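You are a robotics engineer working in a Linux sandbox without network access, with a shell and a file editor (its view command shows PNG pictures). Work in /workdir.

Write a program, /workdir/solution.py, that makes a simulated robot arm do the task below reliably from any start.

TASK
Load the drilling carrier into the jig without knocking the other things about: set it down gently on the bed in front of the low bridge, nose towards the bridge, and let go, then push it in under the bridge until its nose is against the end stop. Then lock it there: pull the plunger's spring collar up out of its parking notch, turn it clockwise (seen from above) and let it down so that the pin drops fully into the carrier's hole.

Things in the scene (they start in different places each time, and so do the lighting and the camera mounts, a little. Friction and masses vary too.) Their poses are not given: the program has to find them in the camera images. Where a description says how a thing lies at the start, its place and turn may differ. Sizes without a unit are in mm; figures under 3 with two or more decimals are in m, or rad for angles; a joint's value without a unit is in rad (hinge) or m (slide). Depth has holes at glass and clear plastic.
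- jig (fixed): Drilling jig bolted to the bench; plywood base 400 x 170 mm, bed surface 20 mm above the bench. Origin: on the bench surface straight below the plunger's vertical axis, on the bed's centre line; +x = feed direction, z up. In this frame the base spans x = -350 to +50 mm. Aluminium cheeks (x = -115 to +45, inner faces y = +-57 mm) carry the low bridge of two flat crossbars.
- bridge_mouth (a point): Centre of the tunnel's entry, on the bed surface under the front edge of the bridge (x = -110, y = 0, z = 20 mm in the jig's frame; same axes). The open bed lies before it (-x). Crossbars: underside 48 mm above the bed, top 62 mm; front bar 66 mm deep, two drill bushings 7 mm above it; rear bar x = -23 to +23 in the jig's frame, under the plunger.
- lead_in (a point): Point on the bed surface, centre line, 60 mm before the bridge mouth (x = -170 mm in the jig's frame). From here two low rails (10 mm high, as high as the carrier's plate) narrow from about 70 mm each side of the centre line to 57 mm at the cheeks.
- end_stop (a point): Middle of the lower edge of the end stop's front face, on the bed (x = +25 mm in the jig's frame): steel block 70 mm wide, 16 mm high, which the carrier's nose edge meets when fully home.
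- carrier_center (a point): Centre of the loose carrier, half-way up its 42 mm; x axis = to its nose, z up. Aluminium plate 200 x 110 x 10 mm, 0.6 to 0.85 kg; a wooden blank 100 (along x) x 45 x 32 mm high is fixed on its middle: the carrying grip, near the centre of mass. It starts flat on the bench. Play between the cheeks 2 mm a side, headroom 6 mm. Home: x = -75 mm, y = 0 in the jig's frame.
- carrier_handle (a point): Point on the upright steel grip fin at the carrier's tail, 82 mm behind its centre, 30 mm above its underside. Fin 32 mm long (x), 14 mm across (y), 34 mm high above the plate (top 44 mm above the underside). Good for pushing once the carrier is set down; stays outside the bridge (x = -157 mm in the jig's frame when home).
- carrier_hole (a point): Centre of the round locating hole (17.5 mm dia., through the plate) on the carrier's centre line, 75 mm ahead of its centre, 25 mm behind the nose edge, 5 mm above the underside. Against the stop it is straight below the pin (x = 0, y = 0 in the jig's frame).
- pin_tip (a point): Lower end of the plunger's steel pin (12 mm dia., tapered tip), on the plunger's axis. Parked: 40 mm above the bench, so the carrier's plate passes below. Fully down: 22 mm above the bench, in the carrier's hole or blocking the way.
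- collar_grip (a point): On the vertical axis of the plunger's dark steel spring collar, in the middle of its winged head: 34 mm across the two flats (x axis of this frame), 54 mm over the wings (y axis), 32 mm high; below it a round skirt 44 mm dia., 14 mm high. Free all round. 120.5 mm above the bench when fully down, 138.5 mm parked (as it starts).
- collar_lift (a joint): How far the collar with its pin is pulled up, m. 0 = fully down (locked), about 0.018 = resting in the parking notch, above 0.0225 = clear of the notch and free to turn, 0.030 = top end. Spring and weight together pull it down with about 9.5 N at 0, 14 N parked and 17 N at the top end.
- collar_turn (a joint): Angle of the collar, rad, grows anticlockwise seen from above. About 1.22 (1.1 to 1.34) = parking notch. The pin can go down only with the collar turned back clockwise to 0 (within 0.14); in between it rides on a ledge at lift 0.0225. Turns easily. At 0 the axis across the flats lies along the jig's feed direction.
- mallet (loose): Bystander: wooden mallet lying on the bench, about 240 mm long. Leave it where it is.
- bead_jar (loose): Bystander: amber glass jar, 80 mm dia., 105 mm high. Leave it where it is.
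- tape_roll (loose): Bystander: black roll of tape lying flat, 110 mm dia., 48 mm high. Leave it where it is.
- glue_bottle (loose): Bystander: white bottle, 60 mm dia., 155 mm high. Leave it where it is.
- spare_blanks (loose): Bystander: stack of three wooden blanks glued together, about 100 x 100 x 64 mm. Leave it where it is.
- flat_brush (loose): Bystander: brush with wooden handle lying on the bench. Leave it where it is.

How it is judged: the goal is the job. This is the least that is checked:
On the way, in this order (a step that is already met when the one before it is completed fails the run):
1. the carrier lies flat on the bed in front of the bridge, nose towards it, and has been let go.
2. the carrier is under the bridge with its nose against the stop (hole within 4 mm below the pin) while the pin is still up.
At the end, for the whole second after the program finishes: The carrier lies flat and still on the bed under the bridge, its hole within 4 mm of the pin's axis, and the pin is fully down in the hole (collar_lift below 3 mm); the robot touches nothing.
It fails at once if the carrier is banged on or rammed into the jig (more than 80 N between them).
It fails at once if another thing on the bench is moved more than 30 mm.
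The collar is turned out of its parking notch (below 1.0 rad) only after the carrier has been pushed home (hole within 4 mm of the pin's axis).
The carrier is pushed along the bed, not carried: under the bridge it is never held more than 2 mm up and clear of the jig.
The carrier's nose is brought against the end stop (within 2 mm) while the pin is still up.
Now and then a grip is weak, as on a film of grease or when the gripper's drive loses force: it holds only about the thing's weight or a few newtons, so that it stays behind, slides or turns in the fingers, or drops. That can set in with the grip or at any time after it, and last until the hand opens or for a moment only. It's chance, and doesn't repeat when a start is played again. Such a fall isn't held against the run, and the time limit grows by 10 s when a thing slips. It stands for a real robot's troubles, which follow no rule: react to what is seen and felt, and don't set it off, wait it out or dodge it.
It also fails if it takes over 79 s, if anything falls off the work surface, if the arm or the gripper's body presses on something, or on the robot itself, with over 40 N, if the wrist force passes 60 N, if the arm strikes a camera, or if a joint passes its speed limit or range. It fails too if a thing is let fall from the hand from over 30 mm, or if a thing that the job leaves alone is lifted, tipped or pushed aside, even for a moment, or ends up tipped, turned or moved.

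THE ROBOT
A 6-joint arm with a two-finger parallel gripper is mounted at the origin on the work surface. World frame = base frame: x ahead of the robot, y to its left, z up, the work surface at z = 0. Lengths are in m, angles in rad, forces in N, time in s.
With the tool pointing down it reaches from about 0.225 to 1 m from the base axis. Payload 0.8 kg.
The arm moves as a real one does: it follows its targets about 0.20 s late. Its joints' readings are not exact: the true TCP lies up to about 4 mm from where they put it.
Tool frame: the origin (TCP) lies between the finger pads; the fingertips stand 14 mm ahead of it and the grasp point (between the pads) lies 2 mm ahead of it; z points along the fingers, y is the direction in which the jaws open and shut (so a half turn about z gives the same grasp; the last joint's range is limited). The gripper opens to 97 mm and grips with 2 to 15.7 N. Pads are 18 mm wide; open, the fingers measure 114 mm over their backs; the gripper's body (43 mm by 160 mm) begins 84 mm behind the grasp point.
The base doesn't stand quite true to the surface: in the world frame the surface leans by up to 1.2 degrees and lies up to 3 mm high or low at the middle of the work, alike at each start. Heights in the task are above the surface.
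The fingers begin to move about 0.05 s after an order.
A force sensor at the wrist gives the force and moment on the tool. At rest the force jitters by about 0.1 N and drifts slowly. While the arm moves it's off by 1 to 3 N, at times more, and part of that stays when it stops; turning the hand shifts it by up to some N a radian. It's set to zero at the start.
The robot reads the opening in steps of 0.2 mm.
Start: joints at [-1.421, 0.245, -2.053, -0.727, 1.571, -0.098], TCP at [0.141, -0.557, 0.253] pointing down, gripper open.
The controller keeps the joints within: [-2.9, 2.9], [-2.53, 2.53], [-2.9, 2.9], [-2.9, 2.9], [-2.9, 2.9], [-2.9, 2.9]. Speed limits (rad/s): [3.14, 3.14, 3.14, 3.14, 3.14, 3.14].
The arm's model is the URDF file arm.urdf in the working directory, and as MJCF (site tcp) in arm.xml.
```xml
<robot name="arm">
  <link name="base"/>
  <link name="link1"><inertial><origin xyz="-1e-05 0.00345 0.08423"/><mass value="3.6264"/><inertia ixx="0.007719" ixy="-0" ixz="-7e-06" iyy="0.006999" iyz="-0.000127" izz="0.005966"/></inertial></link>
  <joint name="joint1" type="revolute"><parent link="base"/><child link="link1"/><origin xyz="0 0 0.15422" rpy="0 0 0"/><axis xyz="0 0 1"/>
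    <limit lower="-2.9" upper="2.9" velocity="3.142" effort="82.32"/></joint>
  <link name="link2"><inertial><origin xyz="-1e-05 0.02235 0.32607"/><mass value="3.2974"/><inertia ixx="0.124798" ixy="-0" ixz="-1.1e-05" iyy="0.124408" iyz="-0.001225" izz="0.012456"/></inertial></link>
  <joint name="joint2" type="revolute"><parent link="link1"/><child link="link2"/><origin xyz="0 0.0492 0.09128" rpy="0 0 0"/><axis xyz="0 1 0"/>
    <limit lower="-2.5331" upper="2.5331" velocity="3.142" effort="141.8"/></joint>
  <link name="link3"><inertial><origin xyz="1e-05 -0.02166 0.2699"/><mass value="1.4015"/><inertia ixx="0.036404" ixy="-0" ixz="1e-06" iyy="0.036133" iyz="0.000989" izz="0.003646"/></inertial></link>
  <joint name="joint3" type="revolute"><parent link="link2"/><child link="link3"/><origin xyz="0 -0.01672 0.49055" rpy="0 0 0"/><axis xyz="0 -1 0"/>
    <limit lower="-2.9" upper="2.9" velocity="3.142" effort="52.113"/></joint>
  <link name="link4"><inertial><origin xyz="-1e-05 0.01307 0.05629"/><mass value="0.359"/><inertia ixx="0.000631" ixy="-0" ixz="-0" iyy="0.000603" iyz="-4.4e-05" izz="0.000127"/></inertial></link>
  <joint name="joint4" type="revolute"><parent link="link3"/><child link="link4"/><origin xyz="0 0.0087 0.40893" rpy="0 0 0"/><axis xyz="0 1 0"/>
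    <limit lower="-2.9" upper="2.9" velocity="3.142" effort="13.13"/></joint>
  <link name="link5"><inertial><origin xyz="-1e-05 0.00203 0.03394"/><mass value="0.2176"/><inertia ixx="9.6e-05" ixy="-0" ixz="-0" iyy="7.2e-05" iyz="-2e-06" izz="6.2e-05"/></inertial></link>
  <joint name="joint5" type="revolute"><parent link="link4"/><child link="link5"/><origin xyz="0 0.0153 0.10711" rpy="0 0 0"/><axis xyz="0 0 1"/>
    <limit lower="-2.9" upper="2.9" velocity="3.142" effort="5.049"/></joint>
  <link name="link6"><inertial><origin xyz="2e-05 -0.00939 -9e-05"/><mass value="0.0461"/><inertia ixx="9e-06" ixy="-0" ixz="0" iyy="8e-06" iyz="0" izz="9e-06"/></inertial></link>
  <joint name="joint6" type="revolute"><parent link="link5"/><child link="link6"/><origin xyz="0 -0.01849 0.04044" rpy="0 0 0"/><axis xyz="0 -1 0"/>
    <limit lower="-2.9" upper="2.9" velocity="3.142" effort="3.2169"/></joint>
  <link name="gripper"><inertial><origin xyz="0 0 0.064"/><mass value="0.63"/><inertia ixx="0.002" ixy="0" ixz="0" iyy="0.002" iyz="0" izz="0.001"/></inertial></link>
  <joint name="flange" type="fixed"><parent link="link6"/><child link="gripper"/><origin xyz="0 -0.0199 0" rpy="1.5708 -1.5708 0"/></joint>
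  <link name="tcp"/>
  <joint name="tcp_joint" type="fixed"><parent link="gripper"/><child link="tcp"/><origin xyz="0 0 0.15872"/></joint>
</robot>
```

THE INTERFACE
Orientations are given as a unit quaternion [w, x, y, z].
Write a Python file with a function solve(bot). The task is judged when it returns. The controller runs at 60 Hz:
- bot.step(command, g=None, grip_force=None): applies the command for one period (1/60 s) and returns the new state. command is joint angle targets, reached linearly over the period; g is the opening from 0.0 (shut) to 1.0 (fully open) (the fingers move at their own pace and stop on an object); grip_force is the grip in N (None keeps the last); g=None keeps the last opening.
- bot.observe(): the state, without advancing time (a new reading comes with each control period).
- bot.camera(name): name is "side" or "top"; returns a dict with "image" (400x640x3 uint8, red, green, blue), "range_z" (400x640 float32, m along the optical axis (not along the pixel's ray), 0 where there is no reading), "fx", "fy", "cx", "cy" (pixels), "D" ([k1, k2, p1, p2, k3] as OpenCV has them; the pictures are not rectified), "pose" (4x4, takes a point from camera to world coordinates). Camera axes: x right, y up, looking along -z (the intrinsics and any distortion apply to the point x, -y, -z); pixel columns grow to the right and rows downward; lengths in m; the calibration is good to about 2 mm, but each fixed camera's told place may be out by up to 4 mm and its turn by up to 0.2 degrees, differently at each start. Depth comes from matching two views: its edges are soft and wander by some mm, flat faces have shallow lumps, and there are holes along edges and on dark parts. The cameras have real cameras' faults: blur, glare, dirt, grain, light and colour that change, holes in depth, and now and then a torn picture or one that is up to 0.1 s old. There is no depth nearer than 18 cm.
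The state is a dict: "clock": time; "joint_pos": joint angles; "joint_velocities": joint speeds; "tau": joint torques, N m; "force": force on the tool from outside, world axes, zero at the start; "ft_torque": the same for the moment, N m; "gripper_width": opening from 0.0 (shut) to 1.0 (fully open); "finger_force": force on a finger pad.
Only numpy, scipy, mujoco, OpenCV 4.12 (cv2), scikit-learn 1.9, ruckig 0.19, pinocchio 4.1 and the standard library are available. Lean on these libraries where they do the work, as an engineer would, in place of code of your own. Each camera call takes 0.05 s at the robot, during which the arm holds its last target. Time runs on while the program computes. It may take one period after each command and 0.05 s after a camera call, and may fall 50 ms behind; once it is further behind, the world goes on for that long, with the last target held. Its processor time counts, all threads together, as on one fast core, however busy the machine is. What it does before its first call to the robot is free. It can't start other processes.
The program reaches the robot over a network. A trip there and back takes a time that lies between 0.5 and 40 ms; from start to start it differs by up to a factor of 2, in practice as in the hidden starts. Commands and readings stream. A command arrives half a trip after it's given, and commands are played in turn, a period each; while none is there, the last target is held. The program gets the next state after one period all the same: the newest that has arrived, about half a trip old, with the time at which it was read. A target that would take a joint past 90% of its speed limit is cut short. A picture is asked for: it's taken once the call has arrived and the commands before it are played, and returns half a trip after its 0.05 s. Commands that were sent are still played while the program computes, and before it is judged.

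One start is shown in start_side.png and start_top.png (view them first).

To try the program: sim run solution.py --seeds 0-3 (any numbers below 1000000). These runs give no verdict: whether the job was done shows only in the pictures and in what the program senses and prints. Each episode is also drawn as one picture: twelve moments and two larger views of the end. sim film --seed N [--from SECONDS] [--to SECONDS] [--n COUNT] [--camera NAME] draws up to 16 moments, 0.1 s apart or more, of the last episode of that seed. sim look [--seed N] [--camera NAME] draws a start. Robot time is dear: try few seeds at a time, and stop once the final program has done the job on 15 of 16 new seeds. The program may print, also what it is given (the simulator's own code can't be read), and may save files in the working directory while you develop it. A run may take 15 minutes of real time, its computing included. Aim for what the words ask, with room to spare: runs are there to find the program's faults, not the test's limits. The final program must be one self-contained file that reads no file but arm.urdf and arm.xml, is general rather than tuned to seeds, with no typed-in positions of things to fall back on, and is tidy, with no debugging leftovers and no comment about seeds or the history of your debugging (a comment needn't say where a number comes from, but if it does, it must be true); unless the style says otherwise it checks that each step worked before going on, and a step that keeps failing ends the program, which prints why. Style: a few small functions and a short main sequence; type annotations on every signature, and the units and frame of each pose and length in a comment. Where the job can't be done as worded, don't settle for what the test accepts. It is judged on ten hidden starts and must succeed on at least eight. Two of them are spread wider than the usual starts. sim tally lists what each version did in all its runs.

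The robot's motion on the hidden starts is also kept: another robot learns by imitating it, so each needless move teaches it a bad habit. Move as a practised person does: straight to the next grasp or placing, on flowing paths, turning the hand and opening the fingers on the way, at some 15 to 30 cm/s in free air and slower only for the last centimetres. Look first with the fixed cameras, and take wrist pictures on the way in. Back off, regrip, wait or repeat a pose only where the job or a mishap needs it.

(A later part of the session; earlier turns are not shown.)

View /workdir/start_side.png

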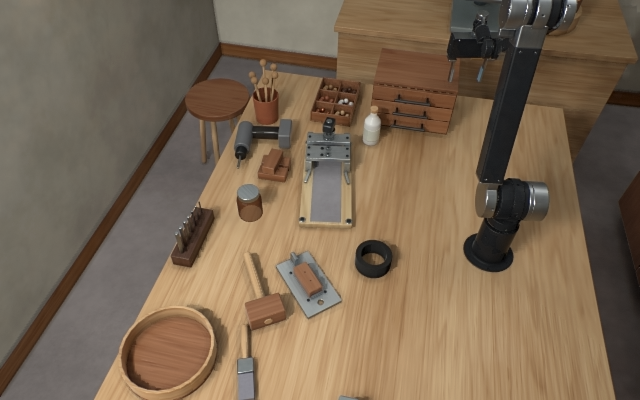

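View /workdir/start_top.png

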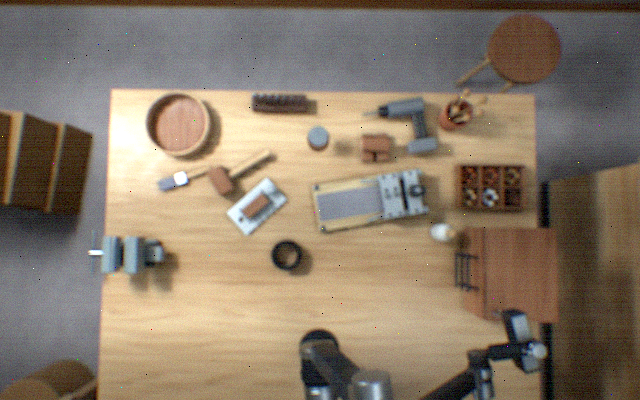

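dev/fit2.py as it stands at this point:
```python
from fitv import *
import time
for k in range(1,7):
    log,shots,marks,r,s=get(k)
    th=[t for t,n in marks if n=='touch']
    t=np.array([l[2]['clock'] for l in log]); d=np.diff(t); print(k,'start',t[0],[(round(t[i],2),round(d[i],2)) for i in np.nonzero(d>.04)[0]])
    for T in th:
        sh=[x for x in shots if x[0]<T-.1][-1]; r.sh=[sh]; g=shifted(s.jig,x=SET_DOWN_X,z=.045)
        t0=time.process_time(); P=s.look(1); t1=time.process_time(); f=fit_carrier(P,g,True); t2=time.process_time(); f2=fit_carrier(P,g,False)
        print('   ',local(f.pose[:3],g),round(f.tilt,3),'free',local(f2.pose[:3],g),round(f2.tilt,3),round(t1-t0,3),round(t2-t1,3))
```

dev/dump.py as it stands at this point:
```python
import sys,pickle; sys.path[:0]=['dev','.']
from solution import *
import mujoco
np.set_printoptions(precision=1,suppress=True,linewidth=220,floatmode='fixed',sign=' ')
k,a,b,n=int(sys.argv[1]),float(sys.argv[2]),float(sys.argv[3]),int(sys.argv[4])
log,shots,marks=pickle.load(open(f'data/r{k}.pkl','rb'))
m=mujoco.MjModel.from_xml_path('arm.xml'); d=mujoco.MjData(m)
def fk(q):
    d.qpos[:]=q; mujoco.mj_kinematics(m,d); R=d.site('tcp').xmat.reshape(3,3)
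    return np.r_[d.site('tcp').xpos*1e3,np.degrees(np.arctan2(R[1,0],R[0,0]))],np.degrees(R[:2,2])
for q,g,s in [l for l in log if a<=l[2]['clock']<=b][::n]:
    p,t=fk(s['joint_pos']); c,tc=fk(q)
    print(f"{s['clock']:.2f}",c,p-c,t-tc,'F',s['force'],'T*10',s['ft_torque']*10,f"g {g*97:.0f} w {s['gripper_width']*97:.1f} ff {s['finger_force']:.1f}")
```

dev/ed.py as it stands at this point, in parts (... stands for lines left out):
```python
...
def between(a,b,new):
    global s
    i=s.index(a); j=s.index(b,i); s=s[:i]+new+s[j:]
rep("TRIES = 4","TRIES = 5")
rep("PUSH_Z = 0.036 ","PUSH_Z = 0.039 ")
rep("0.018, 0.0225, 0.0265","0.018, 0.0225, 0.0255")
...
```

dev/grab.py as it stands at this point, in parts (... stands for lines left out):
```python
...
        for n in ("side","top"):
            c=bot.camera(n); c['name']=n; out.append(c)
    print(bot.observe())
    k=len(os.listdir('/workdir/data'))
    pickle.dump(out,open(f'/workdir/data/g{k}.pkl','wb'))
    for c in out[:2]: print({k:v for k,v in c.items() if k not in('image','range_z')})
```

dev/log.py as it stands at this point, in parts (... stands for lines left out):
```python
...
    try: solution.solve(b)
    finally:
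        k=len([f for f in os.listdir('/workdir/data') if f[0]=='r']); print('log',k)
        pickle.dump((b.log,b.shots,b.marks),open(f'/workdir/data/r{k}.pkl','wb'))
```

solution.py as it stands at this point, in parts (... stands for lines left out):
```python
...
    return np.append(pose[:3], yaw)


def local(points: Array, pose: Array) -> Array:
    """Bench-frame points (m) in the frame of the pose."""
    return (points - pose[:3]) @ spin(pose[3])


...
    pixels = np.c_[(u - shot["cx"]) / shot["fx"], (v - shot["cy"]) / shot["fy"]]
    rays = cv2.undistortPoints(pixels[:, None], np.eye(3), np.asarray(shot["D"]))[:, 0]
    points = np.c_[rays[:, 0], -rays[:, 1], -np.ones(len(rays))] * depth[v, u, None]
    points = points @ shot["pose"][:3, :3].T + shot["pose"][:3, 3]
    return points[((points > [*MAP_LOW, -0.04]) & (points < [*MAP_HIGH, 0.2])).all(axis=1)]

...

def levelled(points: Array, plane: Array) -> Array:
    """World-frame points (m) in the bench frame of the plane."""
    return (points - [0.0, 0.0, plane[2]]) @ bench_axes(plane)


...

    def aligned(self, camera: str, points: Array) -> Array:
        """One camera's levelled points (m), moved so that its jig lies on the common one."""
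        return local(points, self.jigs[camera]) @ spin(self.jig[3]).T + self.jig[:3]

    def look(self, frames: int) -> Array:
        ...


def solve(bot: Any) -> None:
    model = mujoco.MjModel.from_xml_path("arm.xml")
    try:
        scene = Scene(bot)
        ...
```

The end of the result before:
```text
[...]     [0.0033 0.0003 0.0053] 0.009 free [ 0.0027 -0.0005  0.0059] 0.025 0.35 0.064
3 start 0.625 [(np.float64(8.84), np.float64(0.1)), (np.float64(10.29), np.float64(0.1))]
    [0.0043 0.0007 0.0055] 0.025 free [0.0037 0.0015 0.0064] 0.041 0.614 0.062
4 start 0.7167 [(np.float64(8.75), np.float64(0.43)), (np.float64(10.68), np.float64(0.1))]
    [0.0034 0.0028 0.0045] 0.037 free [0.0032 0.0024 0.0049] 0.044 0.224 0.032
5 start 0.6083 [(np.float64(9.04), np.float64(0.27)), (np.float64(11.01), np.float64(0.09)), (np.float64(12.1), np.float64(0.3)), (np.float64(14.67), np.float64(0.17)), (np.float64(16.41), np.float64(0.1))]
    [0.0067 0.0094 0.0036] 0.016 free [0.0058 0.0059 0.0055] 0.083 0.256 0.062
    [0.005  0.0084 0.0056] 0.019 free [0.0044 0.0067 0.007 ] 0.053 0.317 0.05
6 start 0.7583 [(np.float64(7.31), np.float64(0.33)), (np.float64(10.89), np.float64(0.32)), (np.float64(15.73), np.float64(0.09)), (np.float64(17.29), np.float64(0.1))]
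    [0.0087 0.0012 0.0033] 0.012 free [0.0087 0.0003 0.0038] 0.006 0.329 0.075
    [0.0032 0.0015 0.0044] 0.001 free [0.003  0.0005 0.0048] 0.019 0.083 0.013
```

```bash
cd /workdir; cat > dev/ed3.py <<'E'
exec(open('dev/ed.py').read().split('rep("TRIES')[0])
rep('''def local(points''','''def rotated(points: Array, rotation: Array) -> Array:
    """Points (m) turned by a rotation matrix."""
    return np.einsum("...j,ij->...i", points, rotation)


def local(points''')
rep("return (points - pose[:3]) @ spin(pose[3])","return rotated(points - pose[:3], spin(-pose[3]))")
rep('points @ shot["pose"][:3, :3].T +','rotated(points, shot["pose"][:3, :3]) +')
rep("(points - [0.0, 0.0, plane[2]]) @ bench_axes(plane)","rotated(points - [0.0, 0.0, plane[2]], bench_axes(plane).T)")
rep("local(points, self.jigs[camera]) @ spin(self.jig[3]).T +","rotated(local(points, self.jigs[camera]), spin(self.jig[3])) +")
rep('''    model = mujoco''','''    cv2.setNumThreads(1)
    model = mujoco''')
open('solution.py','w').write(s)
E
python dev/ed3.py; python dev/fit2.py | sed -n 2p
cat > dev/fault.py <<'E'
import sys, json; sys.path[:0]=['/workdir','/workdir/dev']
import log, solution, pickle, os, numpy as np
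class FB(log.B):
    """Cuts the commanded grip force: (mark, delay after it, force, duration)."""
    def step(s,q,g=None,grip_force=None):
        for f in s.faults:
            ts=[t for t,n in s.marks if n==f[0]]
            if ts and len(f)==4 and s.t>ts[0]+f[1]:
                if g>0 or s.t>ts[0]+f[1]+f[3]: f.append('done'); print(f'{s.t:.2f} fault over')
                else: grip_force=f[2]
        return super().step(q,g,grip_force)
def solve(bot):
    b=FB(bot); b.faults=json.load(open('/workdir/dev/fault.json')); solution.mark=b.mark
    carry=solution.carry
    def c(*a): b.mark('carry'); return carry(*a)
    solution.carry=c
    try: solution.solve(b)
    finally:
        k=len([f for f in os.listdir('/workdir/data') if f[0]=='r']); print('log',k)
        pickle.dump((b.log,b.shots,b.marks),open(f'/workdir/data/r{k}.pkl','wb'))
E
echo '[["carry",1.6,2,9],["up",0.7,2,9]]' > dev/fault.json; sim run dev/fault.py --seeds 6
echo '[["carry",1.95,2,9],["loaded",0.25,2,0.15]]' > dev/fault.json; sim run dev/fault.py --seeds 7
```

```text
    [0.0032 0.0015 0.0044] 0.001 free [0.003  0.0005 0.0048] 0.019 0.089 0.016
seed 6: ran (34.3 s, 0.44 s of it while the program computed)
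  peaks (forces smoothed over 0.04 s; joint_speed as a share of its limit): {'wrist_N': 25.33, 'joint_speed': 0.33}
  printed:
    0.00 plan [ 0.5509 -0.3273  0.      4.5775] Sighting(pose=array([0.4712, 0.2337, 0.    , 5.699 ]), tilt=0.0) -1.121471410689769
    5.35 carry
    7.12 held None [ 1.0807  1.4463 -0.8777  0.0091 -0.075   0.0314]
    The carrier slipped or is out of place: looking for it again.
    7.12 fault over
    8.27 plan [ 0.5509 -0.3273  0.      4.5775] Sighting(pose=array([0.5549, 0.0326, 0.0194, 4.8974]), tilt=np.float64(0.16412111769248078)) -0.3199200877741255
    10.25 carry
    10.77 held None [-1.3011 -1.2169 -1.6849 -0.0308  0.3878 -0.0006]
    The carrier slipped or is out of place: looking for it again.
    11.85 plan [ 0.5509 -0.3273  0.      4.5775] Sighting(pose=array([0.5533, 0.0376, 0.0188, 4.897 ]), tilt=np.float64(0.15812825171952546)) -0.31946917312295486
    13.80 carry
    15.30 held [-0.2451  0.0005  0.0619  0.1749] [ 1.0025 -1.0707 -7.4503 -0.0311 -0.027  -0.0111]
    17.24 touch True -0.003890716952983146 [-2.2332 -0.2766  4.2163  0.099   0.0645 -0.0033] [-0.0131 -0.0019  0.0399]
    21.98 stop True -0.004403244130559652 [ 4.6714 16.1514 -0.6796  2.8599 -0.8056  0.0202] [-0.1864 -0.0002  0.0595]
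    25.14 loaded 0.1455508292001598 [15.6413 -8.841  -8.2047 -1.765  -2.8454  0.0524]
    26.01 up 0.15186526957895127 [ -1.5123   1.5419 -15.8657   0.1255   0.0062   0.0172]
    26.79 turned [ 0.5537 -0.3259  0.1591 -2.4337] [-3.9072  3.2507 -5.6679  0.5963  0.7393  0.0029] 0.041515316901408444
    26.79 axis [0.0027 0.0044 0.1591] 0.8427453300241647
    26.79 fault over
    The pin is not down yet: gripping the collar again.
    28.64 loaded 0.14943881059329 [ 10.743  -10.2461  -7.2393  -1.9146  -2.0386   0.0428]
    28.88 up 0.15096666025988428 [ 12.4761 -11.6253 -15.8567  -2.2341  -2.417    0.0293]
    29.96 turned [ 0.5501 -0.3233  0.152  -3.2206] [ -1.2615  -2.4229 -15.337   -0.3001  -0.0549  -0.0322] 0.03418908450704225
    31.43 down [ 0.5505 -0.3239  0.1273 -3.2696] [-11.3385   8.5964   7.3034   2.2906   2.0594  -0.0819]
    31.43 axis [0.0011 0.001  0.1273] 0.006842952754223308
    32.59 lift 0.0013022033809697575
    The carrier is home and locked.
    log 7
seed 6 drawn, picture: /workdir/pics/film_14_6.png
1 run
seed 7: ran (30.5 s, 0.48 s of it while the program computed)
  peaks (forces smoothed over 0.04 s; joint_speed as a share of its limit): {'wrist_N': 19.86, 'joint_speed': 0.43}
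  printed:
    0.00 plan [ 0.5592 -0.3434  0.      4.5655] Sighting(pose=array([0.5018, 0.2578, 0.    , 3.2252]), tilt=0.0) 1.3402697683495868
    5.44 carry
    7.58 held None [-1.6396 -1.5762 -0.7578 -0.0558  0.0412  0.0109]
    The carrier slipped or is out of place: looking for it again.
    7.58 fault over
    8.74 plan [ 0.5592 -0.3434  0.      4.5655] Sighting(pose=array([ 0.5895, -0.0577,  0.0208,  4.4386]), tilt=np.float64(0.024549274675658893)) 0.12688626065587005
    10.85 carry
    11.97 held [-0.2448  0.0048  0.0481  0.0072] [ 0.606  -0.2288 -7.6809 -0.0717 -0.0032  0.0001]
    13.22 touch True 0.001030135147943801 [-4.0388  0.567   8.1533  0.1298  1.3786 -0.0501] [-0.0139 -0.0059  0.0352]
    18.01 stop True -0.0037698404143736404 [ 4.8652 15.3654 -1.1969  2.7968 -0.8346  0.1097] [-0.1858  0.0007  0.0604]
    20.99 loaded 0.1455207972713884 [ 9.7948 -6.1452 -7.1105 -1.1277 -1.7093  0.0016]
    21.36 up 0.14642909608157986 [ 3.0089 -1.7394 -4.1509 -0.2919 -0.5344  0.001 ]
    21.36 axis [0.0017 0.0036 0.1464] 1.2200006052050882
    21.36 fault over
    The pin is not down yet: gripping the collar again.
    23.56 loaded 0.1454303153787672 [ 5.2556 -5.3029 -8.4003 -1.2267 -1.4495 -0.0401]
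    24.14 up 0.15145712065362854 [  4.8781  -4.2246 -16.2371  -1.0112  -1.3305  -0.0132]
    25.77 turned [ 0.557  -0.3395  0.1544 -0.0894] [ -0.6645   4.3764 -15.7211   0.768    0.1881  -0.0026] 0.03418908450704225
    27.59 down [ 0.5573 -0.3396  0.1279 -0.1486] [-9.4489  6.263   6.4633  1.308   2.0259 -0.0614]
    27.59 axis [0.0003 0.0034 0.1279] -0.0017449157518152347
    28.79 lift -0.0017754789300784002
    The carrier is home and locked.
    log 8
seed 7 drawn, picture: /workdir/pics/film_15_7.png
1 run
```

View /workdir/pics/film_14_6.png

```bash
cd /workdir; sim tally; python dev/dump.py 7 9.5 10.9 4; echo; python dev/dump.py 7 16 22.4 10; echo; python dev/dump.py 7 24.3 26.2 5; python dev/dump.py 8 25.7 27.8 5
```

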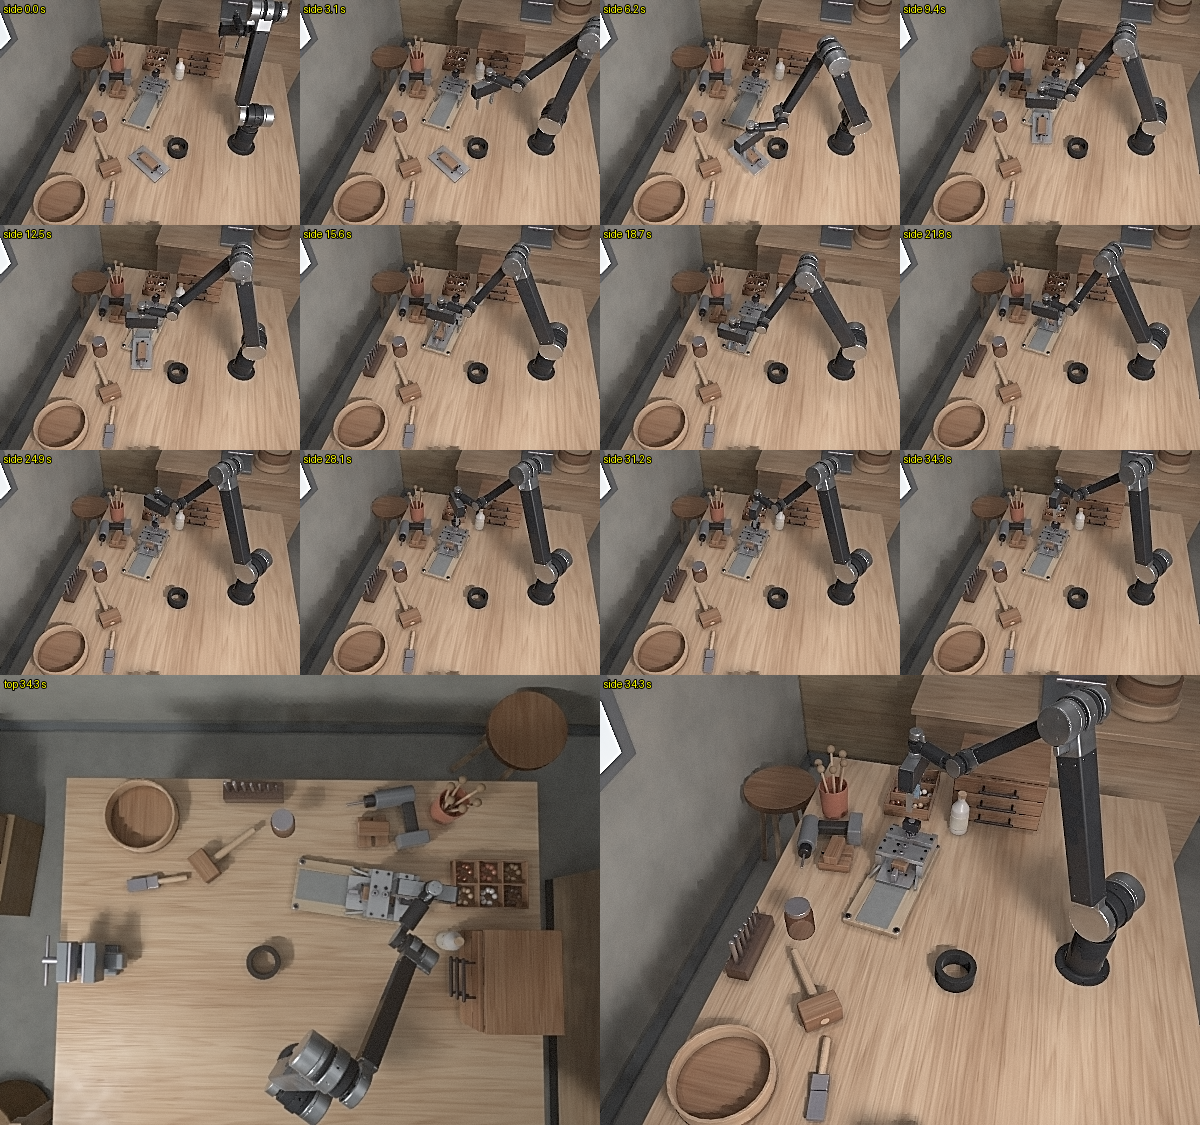

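```text
version 1, dev/grab.py: 6 runs, on seeds 0-5; peak wrist force 0 N, highest fall 0 mm, largest shift of a thing to be left alone 0 mm
version 2, dev/log.py: 1 runs, on seeds 0; peak wrist force 60 N, highest fall 0 mm, largest shift of a thing to be left alone 0 mm
version 3, dev/log.py: 6 runs, on seeds 0-5; peak wrist force 29 N, highest fall 0 mm, largest shift of a thing to be left alone 0 mm
version 4, dev/fault.py: 2 runs, on seeds 6-7; peak wrist force 25 N, highest fall 16 mm, largest shift of a thing to be left alone 0 mm
The program as it stands hasn't run.
9.50 [554.2  39.1  63.5 -79.4] [ 5.5 -5.9 34.8 -0.9] [ 0.6 -0.1] F [-0.3  0.3 -1.1] T*10 [ 0.3  0.0  0.0] g 78 w 78.0 ff 0.0
9.57 [554.1  39.1  62.0 -79.4] [ 4.7 -3.6 25.9 -0.6] [ 0.5 -0.1] F [ 0.1  0.4 -0.6] T*10 [ 0.3 -0.1  0.0] g 78 w 78.0 ff 0.0
9.63 [554.1  39.1  61.8 -79.4] [ 4.1 -2.4 17.4 -0.4] [ 0.4 -0.1] F [ 0.3 -0.4 -0.3] T*10 [ 0.1  0.0  0.1] g 78 w 78.0 ff 0.0
9.70 [554.1  39.1  61.8 -79.4] [ 3.3 -1.7 11.0 -0.3] [ 0.3 -0.0] F [ 0.1 -0.1 -0.6] T*10 [ 0.1 -0.0  0.1] g 78 w 78.0 ff 0.0
9.77 [554.1  39.1  61.8 -79.4] [ 2.3 -1.3  6.6 -0.2] [ 0.2 -0.0] F [ 0.1 -0.5 -0.1] T*10 [ 0.2  0.0  0.0] g 78 w 78.0 ff 0.0
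9.83 [554.1  39.1  61.8 -79.4] [ 1.7 -0.9  4.1 -0.1] [ 0.2 -0.0] F [-0.1 -0.1  0.2] T*10 [ 0.0 -0.0  0.0] g 0 w 78.0 ff 0.0
9.90 [554.1  39.1  61.8 -79.4] [ 1.3 -0.7  2.7 -0.1] [ 0.2 -0.0] F [-0.0  0.6  0.2] T*10 [-0.1 -0.0  0.0] g 0 w 75.5 ff 0.0
9.97 [554.1  39.1  61.8 -79.4] [ 1.0 -0.5  1.9 -0.1] [ 0.1 -0.0] F [-0.2  0.0 -0.2] T*10 [ 0.2 -0.0 -0.0] g 0 w 67.6 ff 0.0
10.03 [554.1  39.1  61.8 -79.4] [ 0.8 -0.4  1.4 -0.0] [ 0.1 -0.0] F [ 0.3  0.0  0.1] T*10 [ 0.2 -0.1 -0.0] g 0 w 58.2 ff 0.0
10.10 [554.1  39.1  61.8 -79.4] [ 0.5 -0.3  1.0 -0.0] [ 0.1 -0.1] F [-3.0  0.7  4.8] T*10 [-0.1  9.0 -0.2] g 0 w 48.5 ff 2.9
10.17 [554.1  39.1  61.8 -79.4] [ 0.4 -0.1  0.8 -0.0] [ 0.1 -0.0] F [ 0.2  0.4  2.1] T*10 [ 0.7  1.3 -0.2] g 0 w 45.6 ff 6.1
10.23 [554.1  39.1  61.8 -79.4] [ 0.4  0.0  0.8 -0.0] [ 0.1 -0.0] F [-0.2  0.5  3.6] T*10 [ 0.7  2.1 -0.0] g 0 w 45.5 ff 11.6
10.30 [554.1  39.1  61.9 -79.4] [ 0.4  0.0  0.6 -0.0] [ 0.1 -0.0] F [-0.5  0.3  4.4] T*10 [ 0.3  3.2 -0.1] g 0 w 45.3 ff 15.8
10.37 [554.2  39.1  63.4 -79.4] [ 0.3 -0.0 -0.9  0.0] [ 0.1 -0.0] F [ 0.1  0.2  3.4] T*10 [-0.0  1.0  0.2] g 0 w 45.3 ff 15.8
10.43 [554.2  39.2  67.9 -79.4] [ 0.3 -0.1 -5.4  0.0] [ 0.1 -0.0] F [ 0.5  0.1  3.4] T*10 [ 0.2  0.4  0.1] g 0 w 45.3 ff 15.7
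10.50 [554.2  39.3  75.6 -79.4] [  0.3  -0.1 -13.2   0.0] [ 0.1 -0.0] F [ 0.5  0.2  3.5] T*10 [ 0.2  0.4  0.3] g 0 w 45.3 ff 15.7
10.57 [554.3  39.4  85.3 -79.4] [ -0.2  -0.2 -23.0   0.0] [-0.0 -0.0] F [ 4.2  0.5  2.8] T*10 [ 1.5 -5.8  0.2] g 0 w 45.3 ff 15.7
10.63 [554.3  39.5  95.2 -79.4] [ -2.4  -0.3 -32.0   0.0] [-0.6  0.0] F [ 0.8 -0.8 -2.6] T*10 [ 0.2 -0.4  0.1] g 0 w 45.1 ff 15.7
10.70 [554.4  39.5 104.1 -79.4] [ -3.2  -0.3 -35.3   0.0] [-0.7  0.0] F [ 2.3 -1.7 -3.0] T*10 [ 0.3 -1.7  0.1] g 0 w 44.9 ff 15.7
10.77 [554.9  38.1 110.1 -79.6] [ -4.3   1.1 -33.1   0.3] [-0.7 -0.0] F [-2.7 -1.0 -3.5] T*10 [ 0.2  2.0 -0.1] g 0 w 37.9 ff 0.0
10.83 [554.9  38.1 110.1 -79.6] [ -4.5   1.1 -23.8   0.3] [-0.6 -0.0] F [-0.0 -1.1  0.3] T*10 [-0.0 -0.0  0.2] g 78 w 18.2 ff 0.0
10.90 [554.9  38.1 110.1 -79.6] [ -4.9   1.1 -16.0   0.3] [-0.6 -0.0] F [ 0.0 -1.1  1.5] T*10 [-0.1  0.2  0.1] g 78 w 13.5 ff 0.0

16.01 [583.5 -67.4  78.8 -97.7] [ 2.6 -4.0  6.3 -0.2] [ 0.2 -0.1] F [ 0.6 -0.9 -6.6] T*10 [ 0.6 -0.1 -0.2] g 0 w 45.3 ff 15.5
16.18 [583.5 -67.4  76.3 -97.7] [ 1.1 -1.5  4.4 -0.1] [ 0.1 -0.0] F [ 0.5 -1.1 -5.8] T*10 [ 0.7 -0.7 -0.2] g 0 w 45.3 ff 15.5
16.34 [583.5 -67.5  73.8 -97.7] [ 1.1 -0.7  4.5 -0.1] [ 0.1 -0.0] F [ 0.8 -1.2 -5.3] T*10 [ 0.8 -1.2 -0.4] g 0 w 45.3 ff 15.5
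16.51 [583.5 -67.5  71.3 -97.7] [ 0.5 -0.2  4.0 -0.0] [ 0.1 -0.0] F [ 0.9 -0.7 -5.4] T*10 [ 0.5 -1.4 -0.1] g 0 w 45.3 ff 15.5
16.68 [583.5 -67.5  68.8 -97.7] [ 0.2 -0.0  3.7 -0.0] [ 0.0 -0.0] F [ 1.3 -0.9 -5.2] T*10 [ 0.6 -0.9 -0.2] g 0 w 45.3 ff 15.5
16.84 [583.5 -67.5  66.3 -97.7] [ 0.1  0.0  3.6 -0.0] [ 0.0 -0.0] F [ 0.9 -1.0 -5.1] T*10 [ 0.5 -1.2 -0.2] g 0 w 45.3 ff 15.5
17.01 [583.4 -67.6  63.8 -97.7] [ 0.1  0.0  3.6 -0.0] [ 0.0 -0.0] F [ 0.3 -1.8 -5.3] T*10 [ 0.4 -1.0 -0.2] g 0 w 45.1 ff 15.6
17.18 [583.4 -67.6  62.0 -97.7] [ 0.9 -0.1  4.0 -0.0] [ 0.2 -0.1] F [-2.0 -0.1  3.3] T*10 [ 1.1  0.6  0.3] g 0 w 45.1 ff 15.5
17.34 [583.4 -67.6  63.8 -97.7] [ 0.9 -0.1  0.6 -0.0] [ 0.2 -0.1] F [-0.2 -0.2  3.2] T*10 [ 0.4  1.2 -0.0] g 66 w 45.3 ff 1.6
17.51 [583.5 -67.4  63.9 -97.7] [ 0.7 -0.2  0.1 -0.0] [ 0.2 -0.1] F [ 1.3 -0.4  0.1] T*10 [ 0.1 -0.3 -0.0] g 66 w 62.9 ff 0.0
17.68 [584.9 -58.0  68.9 -97.7] [-1.1 -9.5 -5.2 -0.0] [ 0.0 -0.0] F [ 0.5 -0.8 -0.5] T*10 [-0.2 -0.3 -0.1] g 66 w 65.9 ff 0.0
17.84 [589.0 -29.6  68.9 -97.7] [ -6.2 -31.3  -6.2  -0.0] [-0.4  0.1] F [ 0.6 -0.9 -0.1] T*10 [-0.6 -0.3 -0.1] g 66 w 65.9 ff 0.0
18.01 [593.8   3.2  66.4 -97.7] [ -9.5 -42.6  -1.7  -0.0] [-0.5  0.0] F [ 1.2 -1.2  0.1] T*10 [-0.2 -0.4 -0.1] g 66 w 65.9 ff 0.0
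18.18 [598.1  33.1  64.1 -97.7] [ -8.5 -42.3   2.5   0.0] [-0.2 -0.0] F [ 1.3 -3.2  0.1] T*10 [-0.1 -0.2 -0.1] g 66 w 65.9 ff 0.0
18.34 [599.8  44.8  63.2 -97.7] [ -4.5 -24.0   5.0   0.1] [ 0.2 -0.0] F [-0.2 -1.7 -0.8] T*10 [ 0.1 -0.2 -0.1] g 66 w 65.9 ff 0.0
18.51 [599.8  45.2  63.1 -97.7] [-1.4 -6.3  2.1  0.1] [ 0.1 -0.0] F [ 1.2  0.5  0.9] T*10 [ 0.2 -0.4 -0.1] g 0 w 65.9 ff 0.0
18.68 [599.8  45.2  63.1 -97.7] [-0.5 -1.4  0.5  0.0] [ 0.0 -0.0] F [ 1.0 -0.9  0.2] T*10 [-0.1 -0.2 -0.0] g 0 w 48.7 ff 0.0
18.84 [599.8  45.2  63.1 -97.7] [-0.2 -0.6  0.2 -0.0] [ 0.0 -0.0] F [ 0.8 -0.6  0.3] T*10 [-0.1 -0.2 -0.1] g 0 w 24.2 ff 0.0
19.01 [599.8  44.6  63.1 -97.7] [ 0.0  0.2  0.0 -0.0] [-0.0 -0.0] F [ 0.6 -0.6  0.2] T*10 [-0.3 -0.2  0.0] g 0 w 2.4 ff 0.0
19.18 [598.6  35.8  63.3 -97.7] [ 1.2  9.1 -0.1 -0.0] [-0.0 -0.0] F [ 0.9 -0.6  0.1] T*10 [-0.2 -0.3 -0.0] g 0 w 0.4 ff 0.0
19.34 [597.1  25.0  63.4 -97.7] [ 2.9 17.1 -0.2  0.2] [-0.0  0.0] F [ 1.1 -0.5 -0.2] T*10 [ 0.1 -0.1 -0.0] g 0 w 0.4 ff 0.0
19.51 [595.6  14.3  63.5 -97.7] [ 4.9 17.6 -0.3  0.2] [ 0.1  0.2] F [ 1.0  4.0  3.2] T*10 [ 8.1 -0.8 -0.4] g 0 w 0.4 ff 2.2
19.68 [594.2   3.6  63.7 -97.7] [ 3.4 17.2 -2.0  0.1] [-0.1  0.2] F [ 1.8  3.1  4.2] T*10 [ 5.4 -1.3 -0.1] g 0 w 0.4 ff 1.6
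19.84 [592.7  -7.2  63.8 -97.7] [ 1.6 15.6 -2.2  0.0] [-0.2  0.1] F [ 2.2  1.6 -0.7] T*10 [ 3.8 -0.8  0.1] g 0 w 0.4 ff 1.0
20.01 [591.3 -17.8  63.9 -97.7] [ 0.9 14.9 -1.8 -0.0] [-0.2  0.0] F [ 1.4  1.1 -0.7] T*10 [ 3.1 -0.6 -0.1] g 0 w 0.4 ff 0.8
20.18 [590.1 -26.8  64.0 -97.7] [ 1.3 13.1 -0.9 -0.0] [-0.1  0.0] F [ 1.7  1.2 -0.2] T*10 [ 2.9 -0.8 -0.1] g 0 w 0.4 ff 0.8
20.34 [587.4 -46.1  64.3 -97.7] [ 2.9 22.7 -0.5  0.0] [-0.0  0.0] F [ 0.6  1.7 -2.1] T*10 [ 3.4 -0.8 -0.1] g 0 w 0.4 ff 0.9
20.51 [584.5 -67.6  64.5 -97.7] [ 3.8 28.7 -0.5  0.0] [-0.0  0.0] F [ 0.7  2.2 -1.2] T*10 [ 3.3 -0.7  0.0] g 0 w 0.4 ff 0.8
20.68 [581.6 -89.0  64.8 -97.7] [ 4.1 29.7 -0.4  0.0] [-0.0 -0.0] F [ 0.3  1.3 -2.2] T*10 [ 3.1 -0.7 -0.1] g 0 w 0.4 ff 0.8
20.84 [ 578.7 -110.5   65.1  -97.7] [ 4.2 29.9 -0.4 -0.0] [-0.0  0.0] F [ 0.4  0.1 -0.4] T*10 [ 3.0 -0.8 -0.1] g 0 w 0.4 ff 0.8
21.01 [ 575.9 -131.2   65.3  -97.7] [ 3.8 29.4 -0.5 -0.0] [-0.0  0.0] F [ 0.4  0.4  0.2] T*10 [ 3.6 -1.0 -0.0] g 0 w 0.4 ff 1.0
21.18 [ 574.7 -140.3   65.4  -97.7] [ 1.3 18.5 -0.4  0.0] [ 0.0  0.0] F [ 4.0  1.7 -0.7] T*10 [ 5.3 -6.4  0.4] g 0 w 0.6 ff 1.7
21.34 [ 574.3 -142.8   65.5  -97.7] [-0.3  7.8 -0.1 -0.0] [ 0.0  0.0] F [ 3.3  2.1 -1.0] T*10 [ 3.6 -5.0  0.4] g 0 w 0.4 ff 1.2
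21.51 [ 574.0 -145.3   65.5  -97.7] [-0.6  4.5  0.2 -0.0] [-0.0 -0.0] F [ 2.4  1.3 -1.8] T*10 [ 3.3 -2.4  0.1] g 0 w 0.4 ff 0.9
21.68 [ 573.6 -147.8   65.5  -97.7] [-0.0  6.5  0.2  0.2] [ 0.0  0.3] F [ 3.5  8.4 -1.5] T*10 [16.6 -4.8  0.3] g 0 w 0.4 ff 4.6
21.84 [ 573.3 -150.3   65.6  -97.7] [ 0.6  8.8  0.2  0.3] [ 0.1  0.6] F [ 4.8 12.5 -1.0] T*10 [23.7 -7.1  0.3] g 0 w 0.4 ff 6.6
22.01 [ 573.5 -148.8   65.6  -97.7] [ 0.8  7.0  0.4  0.4] [ 0.2  0.8] F [ 5.8 16.2 -0.7] T*10 [30.3 -9.0  0.0] g 0 w 0.4 ff 8.5
22.18 [ 574.4 -141.8   65.6  -97.7] [ 0.0  0.1  0.4  0.5] [ 0.2  0.8] F [ 5.7 16.2 -0.8] T*10 [30.5 -8.9 -0.1] g 0 w 0.4 ff 8.5
22.34 [ 575.9 -129.4   66.3  -97.7] [ -1.6 -12.2  -0.3   0.2] [ 0.2  0.6] F [ 3.4  9.0 -2.0] T*10 [18.1 -6.2  0.4] g 0 w 0.4 ff 5.0

24.31 [ 550.5 -321.0  152.7 -117.8] [ 1.8  0.0  1.6 -0.0] [ 0.1 -0.1] F [ 1.9 -1.4  0.2] T*10 [-0.4 -0.6 -0.5] g 0 w 65.9 ff 0.0
24.39 [ 550.5 -321.0  152.7 -117.8] [ 1.7 -0.4  1.5 -0.0] [ 0.2 -0.1] F [ 1.9 -1.5  0.2] T*10 [-0.3 -0.7 -0.4] g 0 w 55.0 ff 0.0
24.48 [ 550.5 -321.0  152.7 -117.8] [ 1.6 -0.5  1.4  0.0] [ 0.2 -0.1] F [ 1.8 -1.8  0.0] T*10 [-0.4 -0.7 -0.3] g 0 w 43.0 ff 0.0
24.56 [ 550.5 -321.0  152.7 -117.8] [ 1.1 -0.3  1.0  0.0] [ 0.1 -0.1] F [ 1.1 -0.8  4.3] T*10 [ 0.9  0.9 -0.2] g 0 w 34.6 ff 5.8
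24.64 [ 550.5 -321.0  152.7 -117.8] [ 1.1 -0.2  1.0  0.0] [ 0.1 -0.1] F [ 1.5 -1.1  2.7] T*10 [ 0.8  0.4 -0.2] g 0 w 34.6 ff 11.4
24.73 [ 550.5 -321.0  154.6 -117.8] [ 1.0 -0.2 -0.9  0.0] [ 0.1 -0.1] F [ 1.9 -1.5  3.0] T*10 [ 0.2 -0.3 -0.0] g 0 w 34.4 ff 15.5
24.81 [ 550.6 -321.0  156.9 -117.8] [ 1.0 -0.3 -3.3  0.0] [ 0.1 -0.1] F [ 2.1 -1.6  3.0] T*10 [-0.1 -0.6 -0.1] g 0 w 34.4 ff 15.5
24.89 [ 550.6 -321.0  159.2 -117.8] [ 1.0 -0.3 -5.6  0.0] [ 0.1 -0.1] F [ 2.2 -1.6  3.0] T*10 [-0.2 -0.6 -0.2] g 0 w 34.4 ff 15.5
24.98 [ 550.6 -320.9  161.6 -117.8] [ 0.9 -0.3 -8.0  0.0] [ 0.1 -0.0] F [ 6.8 -3.8  4.3] T*10 [-5.2 -9.8  0.3] g 0 w 34.4 ff 15.5
25.06 [ 551.1 -321.1  163.9 -117.8] [  0.0  -0.0 -10.1  -0.0] [ 0.0  0.1] F [14.1 -8.0 -3.4] T*10 [-14.5 -24.2   0.5] g 0 w 34.4 ff 15.5
25.14 [ 552.3 -321.6  166.2 -117.8] [ -1.8   0.7 -11.9  -0.0] [-0.1  0.2] F [ 18.2 -11.4 -10.3] T*10 [-19.3 -30.4   0.8] g 0 w 34.2 ff 15.6
25.23 [ 553.8 -322.4  167.9 -117.8] [ -3.6   1.6 -13.0  -0.0] [-0.3  0.3] F [ 19.8 -13.2 -14.6] T*10 [-22.1 -33.5   0.5] g 0 w 34.2 ff 15.6
25.31 [ 555.4 -323.4  169.4 -117.8] [ -5.1   2.4 -13.4  -0.0] [-0.4  0.4] F [ 18.5 -12.3 -14.2] T*10 [-20.7 -31.6   0.4] g 0 w 34.2 ff 15.6
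25.39 [ 556.9 -324.3  170.6 -117.8] [ -6.4   3.2 -13.7  -0.0] [-0.5  0.5] F [ 16.5 -11.2 -15.1] T*10 [-18.6 -28.5   0.3] g 0 w 34.2 ff 15.6
25.48 [ 558.2 -325.0  171.7 -117.8] [ -7.5   3.8 -14.2  -0.0] [-0.7  0.6] F [ 14.2  -9.4 -14.8] T*10 [-16.2 -24.9   0.3] g 0 w 34.2 ff 15.6
25.56 [ 559.3 -325.6  172.6 -117.8] [ -8.4   4.2 -14.9  -0.0] [-0.9  0.7] F [ 12.1  -8.1 -15.2] T*10 [-13.7 -21.2   0.1] g 0 w 34.2 ff 15.6
25.64 [ 560.2 -326.1  173.5 -117.8] [ -9.1   4.5 -15.5  -0.0] [-1.0  0.8] F [  9.6  -6.4 -15.6] T*10 [-11.4 -17.7  -0.1] g 0 w 34.2 ff 15.6
25.73 [ 560.8 -326.4  174.4 -117.8] [ -9.5   4.7 -16.1  -0.0] [-1.2  0.9] F [  7.8  -5.1 -15.6] T*10 [ -9.3 -14.9   0.1] g 0 w 34.4 ff 15.6
25.81 [ 561.3 -326.6  175.2 -117.8] [ -9.8   4.8 -16.7  -0.0] [-1.3  1.0] F [  6.5  -4.0 -15.4] T*10 [ -7.8 -12.4   0.0] g 0 w 34.4 ff 15.6
25.89 [ 561.6 -326.6  175.9 -117.8] [-10.1   4.8 -17.3  -0.0] [-1.4  1.1] F [  5.1  -3.3 -15.3] T*10 [ -6.3 -10.6  -0.0] g 0 w 34.4 ff 15.6
25.98 [ 561.8 -326.6  176.6 -117.8] [ -9.9   4.6 -16.9  -0.0] [-1.5  1.1] F [  0.7  -0.4 -15.8] T*10 [ 0.0 -1.7 -0.1] g 0 w 34.4 ff 15.6
26.06 [ 561.7 -326.6  176.9 -117.9] [ -9.5   4.4 -14.8   0.0] [-1.4  1.1] F [ -4.3   3.6 -16.3] T*10 [ 7.9  8.6 -0.3] g 0 w 34.2 ff 15.6
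26.14 [ 561.2 -326.3  176.6 -118.6] [ -9.0   4.0 -12.7   0.8] [-1.4  1.1] F [ -5.0   4.1 -16.8] T*10 [ 9.5 10.1 -0.5] g 0 w 34.2 ff 15.6
25.71 [ 558.3 -339.4  162.3   -8.4] [-0.3  1.4 -1.8  5.3] [-0.6  0.4] F [ -3.7   3.3 -15.5] T*10 [ 6.7  3.0  0.3] g 0 w 34.2 ff 15.7
25.79 [ 558.3 -339.1  162.0   -8.4] [-0.3  1.2 -1.6  2.9] [-0.5  0.4] F [ -4.1   4.1 -15.5] T*10 [ 7.3  2.7  0.3] g 0 w 34.2 ff 15.7
25.88 [ 558.3 -338.8  161.0   -8.4] [-0.3  0.9 -0.6  1.5] [-0.5  0.4] F [ -4.1   4.4 -16.1] T*10 [ 8.4  4.2  0.3] g 0 w 34.2 ff 15.7
25.96 [ 558.3 -338.5  157.9   -8.4] [-0.3  0.6  2.4  0.8] [-0.4  0.3] F [ -4.5   4.1 -15.8] T*10 [ 9.0  4.7  0.3] g 0 w 34.2 ff 15.7
26.04 [ 558.3 -338.1  154.6   -8.4] [-0.3  0.3  5.6  0.4] [-0.2  0.2] F [ -4.5   4.5 -15.9] T*10 [ 10.1   5.9   0.2] g 0 w 34.2 ff 15.7
26.12 [ 558.3 -337.8  151.2   -8.4] [-0.2 -0.0  8.9  0.2] [-0.1  0.1] F [ -5.1   4.7 -15.9] T*10 [ 11.3   6.8   0.2] g 0 w 34.2 ff 15.7
26.21 [ 558.2 -337.4  147.9   -8.4] [-0.2 -0.4 11.9  0.1] [ 0.1 -0.0] F [ -5.6   5.1 -15.5] T*10 [ 12.5   7.7   0.3] g 0 w 34.2 ff 15.7
26.29 [ 558.1 -337.0  144.5   -8.4] [-0.1 -0.8 13.0  0.0] [ 0.2 -0.1] F [ -6.3   4.8 -14.8] T*10 [ 12.2   7.8   0.2] g 0 w 34.2 ff 15.7
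26.38 [ 558.0 -336.6  141.2   -8.4] [ 0.1 -1.2 13.5 -0.0] [ 0.2 -0.1] F [ -6.8   4.6 -13.6] T*10 [ 10.5   9.6   0.2] g 0 w 34.2 ff 15.7
26.46 [ 557.8 -336.2  137.9   -8.4] [ 0.3 -1.5 13.8 -0.0] [ 0.2 -0.1] F [ -6.7   3.9 -13.6] T*10 [  9.6  10.6   0.2] g 0 w 34.2 ff 15.7
26.54 [ 557.6 -335.9  135.0   -8.4] [ 0.5 -1.8 13.7 -0.1] [ 0.2 -0.2] F [ -6.5   2.5 -12.9] T*10 [  8.9  10.9   0.2] g 0 w 34.2 ff 15.7
26.62 [ 557.4 -335.7  133.4   -8.4] [ 0.7 -2.0 12.4 -0.1] [ 0.3 -0.2] F [ -7.3   2.8 -10.4] T*10 [  8.6  11.9   0.1] g 0 w 34.2 ff 15.9
26.71 [ 557.1 -335.5  132.1   -8.4] [ 1.0 -2.5 11.3 -0.1] [ 0.3 -0.3] F [-8.9  3.1 -9.1] T*10 [  8.5  13.1   0.2] g 0 w 34.2 ff 15.7
26.79 [ 556.7 -335.3  130.9   -8.4] [ 1.4 -2.8 10.8 -0.1] [ 0.4 -0.4] F [-9.3  3.7 -8.3] T*10 [  8.1  13.9   0.5] g 0 w 34.2 ff 15.7
26.88 [ 556.3 -335.0  129.6   -8.4] [ 1.8 -3.1 10.7 -0.1] [ 0.4 -0.4] F [-8.8  3.3 -6.9] T*10 [  8.2  14.4   0.5] g 0 w 34.2 ff 15.7
26.96 [ 555.9 -334.7  128.4   -8.4] [ 2.2 -3.4 10.9 -0.1] [ 0.5 -0.5] F [-8.9  2.8 -6.7] T*10 [  7.6  14.2   0.4] g 0 w 34.2 ff 15.8
27.04 [ 555.5 -334.5  127.1   -8.4] [ 2.6 -3.6 11.2 -0.1] [ 0.5 -0.5] F [-8.6  2.8 -6.4] T*10 [  6.7  13.6   0.3] g 0 w 34.2 ff 15.8
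27.12 [ 555.1 -334.3  125.9   -8.4] [ 2.9 -3.8 11.6 -0.1] [ 0.6 -0.6] F [-8.2  2.1 -5.0] T*10 [  6.6  13.4   0.4] g 0 w 34.2 ff 15.8
27.21 [ 554.8 -334.2  124.6   -8.4] [ 3.2 -4.0 12.0 -0.1] [ 0.6 -0.6] F [-7.8  2.2 -4.8] T*10 [  6.0  13.0   0.4] g 0 w 34.2 ff 15.8
27.29 [ 554.5 -334.0  123.4   -8.4] [ 3.5 -4.1 12.4 -0.1] [ 0.7 -0.7] F [-7.7  2.1 -4.6] T*10 [  5.1  12.3   0.2] g 0 w 34.4 ff 15.9
27.38 [ 554.2 -333.9  122.1   -8.4] [ 3.7 -4.2 12.8 -0.1] [ 0.7 -0.7] F [-7.7  1.9 -4.1] T*10 [  4.9  12.2   0.2] g 0 w 34.4 ff 15.9
27.46 [ 553.9 -333.8  120.9   -8.4] [ 4.0 -4.4 13.1 -0.1] [ 0.8 -0.7] F [-8.8  2.4 -0.6] T*10 [  6.0  14.0   0.1] g 0 w 34.4 ff 16.0
27.54 [ 553.6 -333.7  121.0   -8.4] [ 4.4 -4.6 12.9 -0.1] [ 0.9 -0.8] F [-12.6   5.3   5.7] T*10 [12.1 20.6 -0.4] g 0 w 34.4 ff 16.3
27.62 [ 553.5 -333.5  122.4   -8.4] [ 4.7 -4.8 11.5 -0.1] [ 1.0 -0.9] F [-13.7   6.5   9.6] T*10 [15.3 22.8 -0.5] g 62 w 34.4 ff 15.8
27.71 [ 553.5 -333.5  122.4   -8.4] [ 5.1 -4.9 11.6 -0.1] [ 1.1 -0.9] F [-1.3  1.6 -0.7] T*10 [ 0.8  0.2  0.3] g 62 w 35.3 ff 0.1
27.79 [ 553.5 -333.5  122.4   -8.4] [ 5.6 -5.2 11.8 -0.1] [ 1.2 -1.0] F [-2.1  0.6  0.3] T*10 [ 0.2  0.5  0.1] g 62 w 44.7 ff 0.0
```

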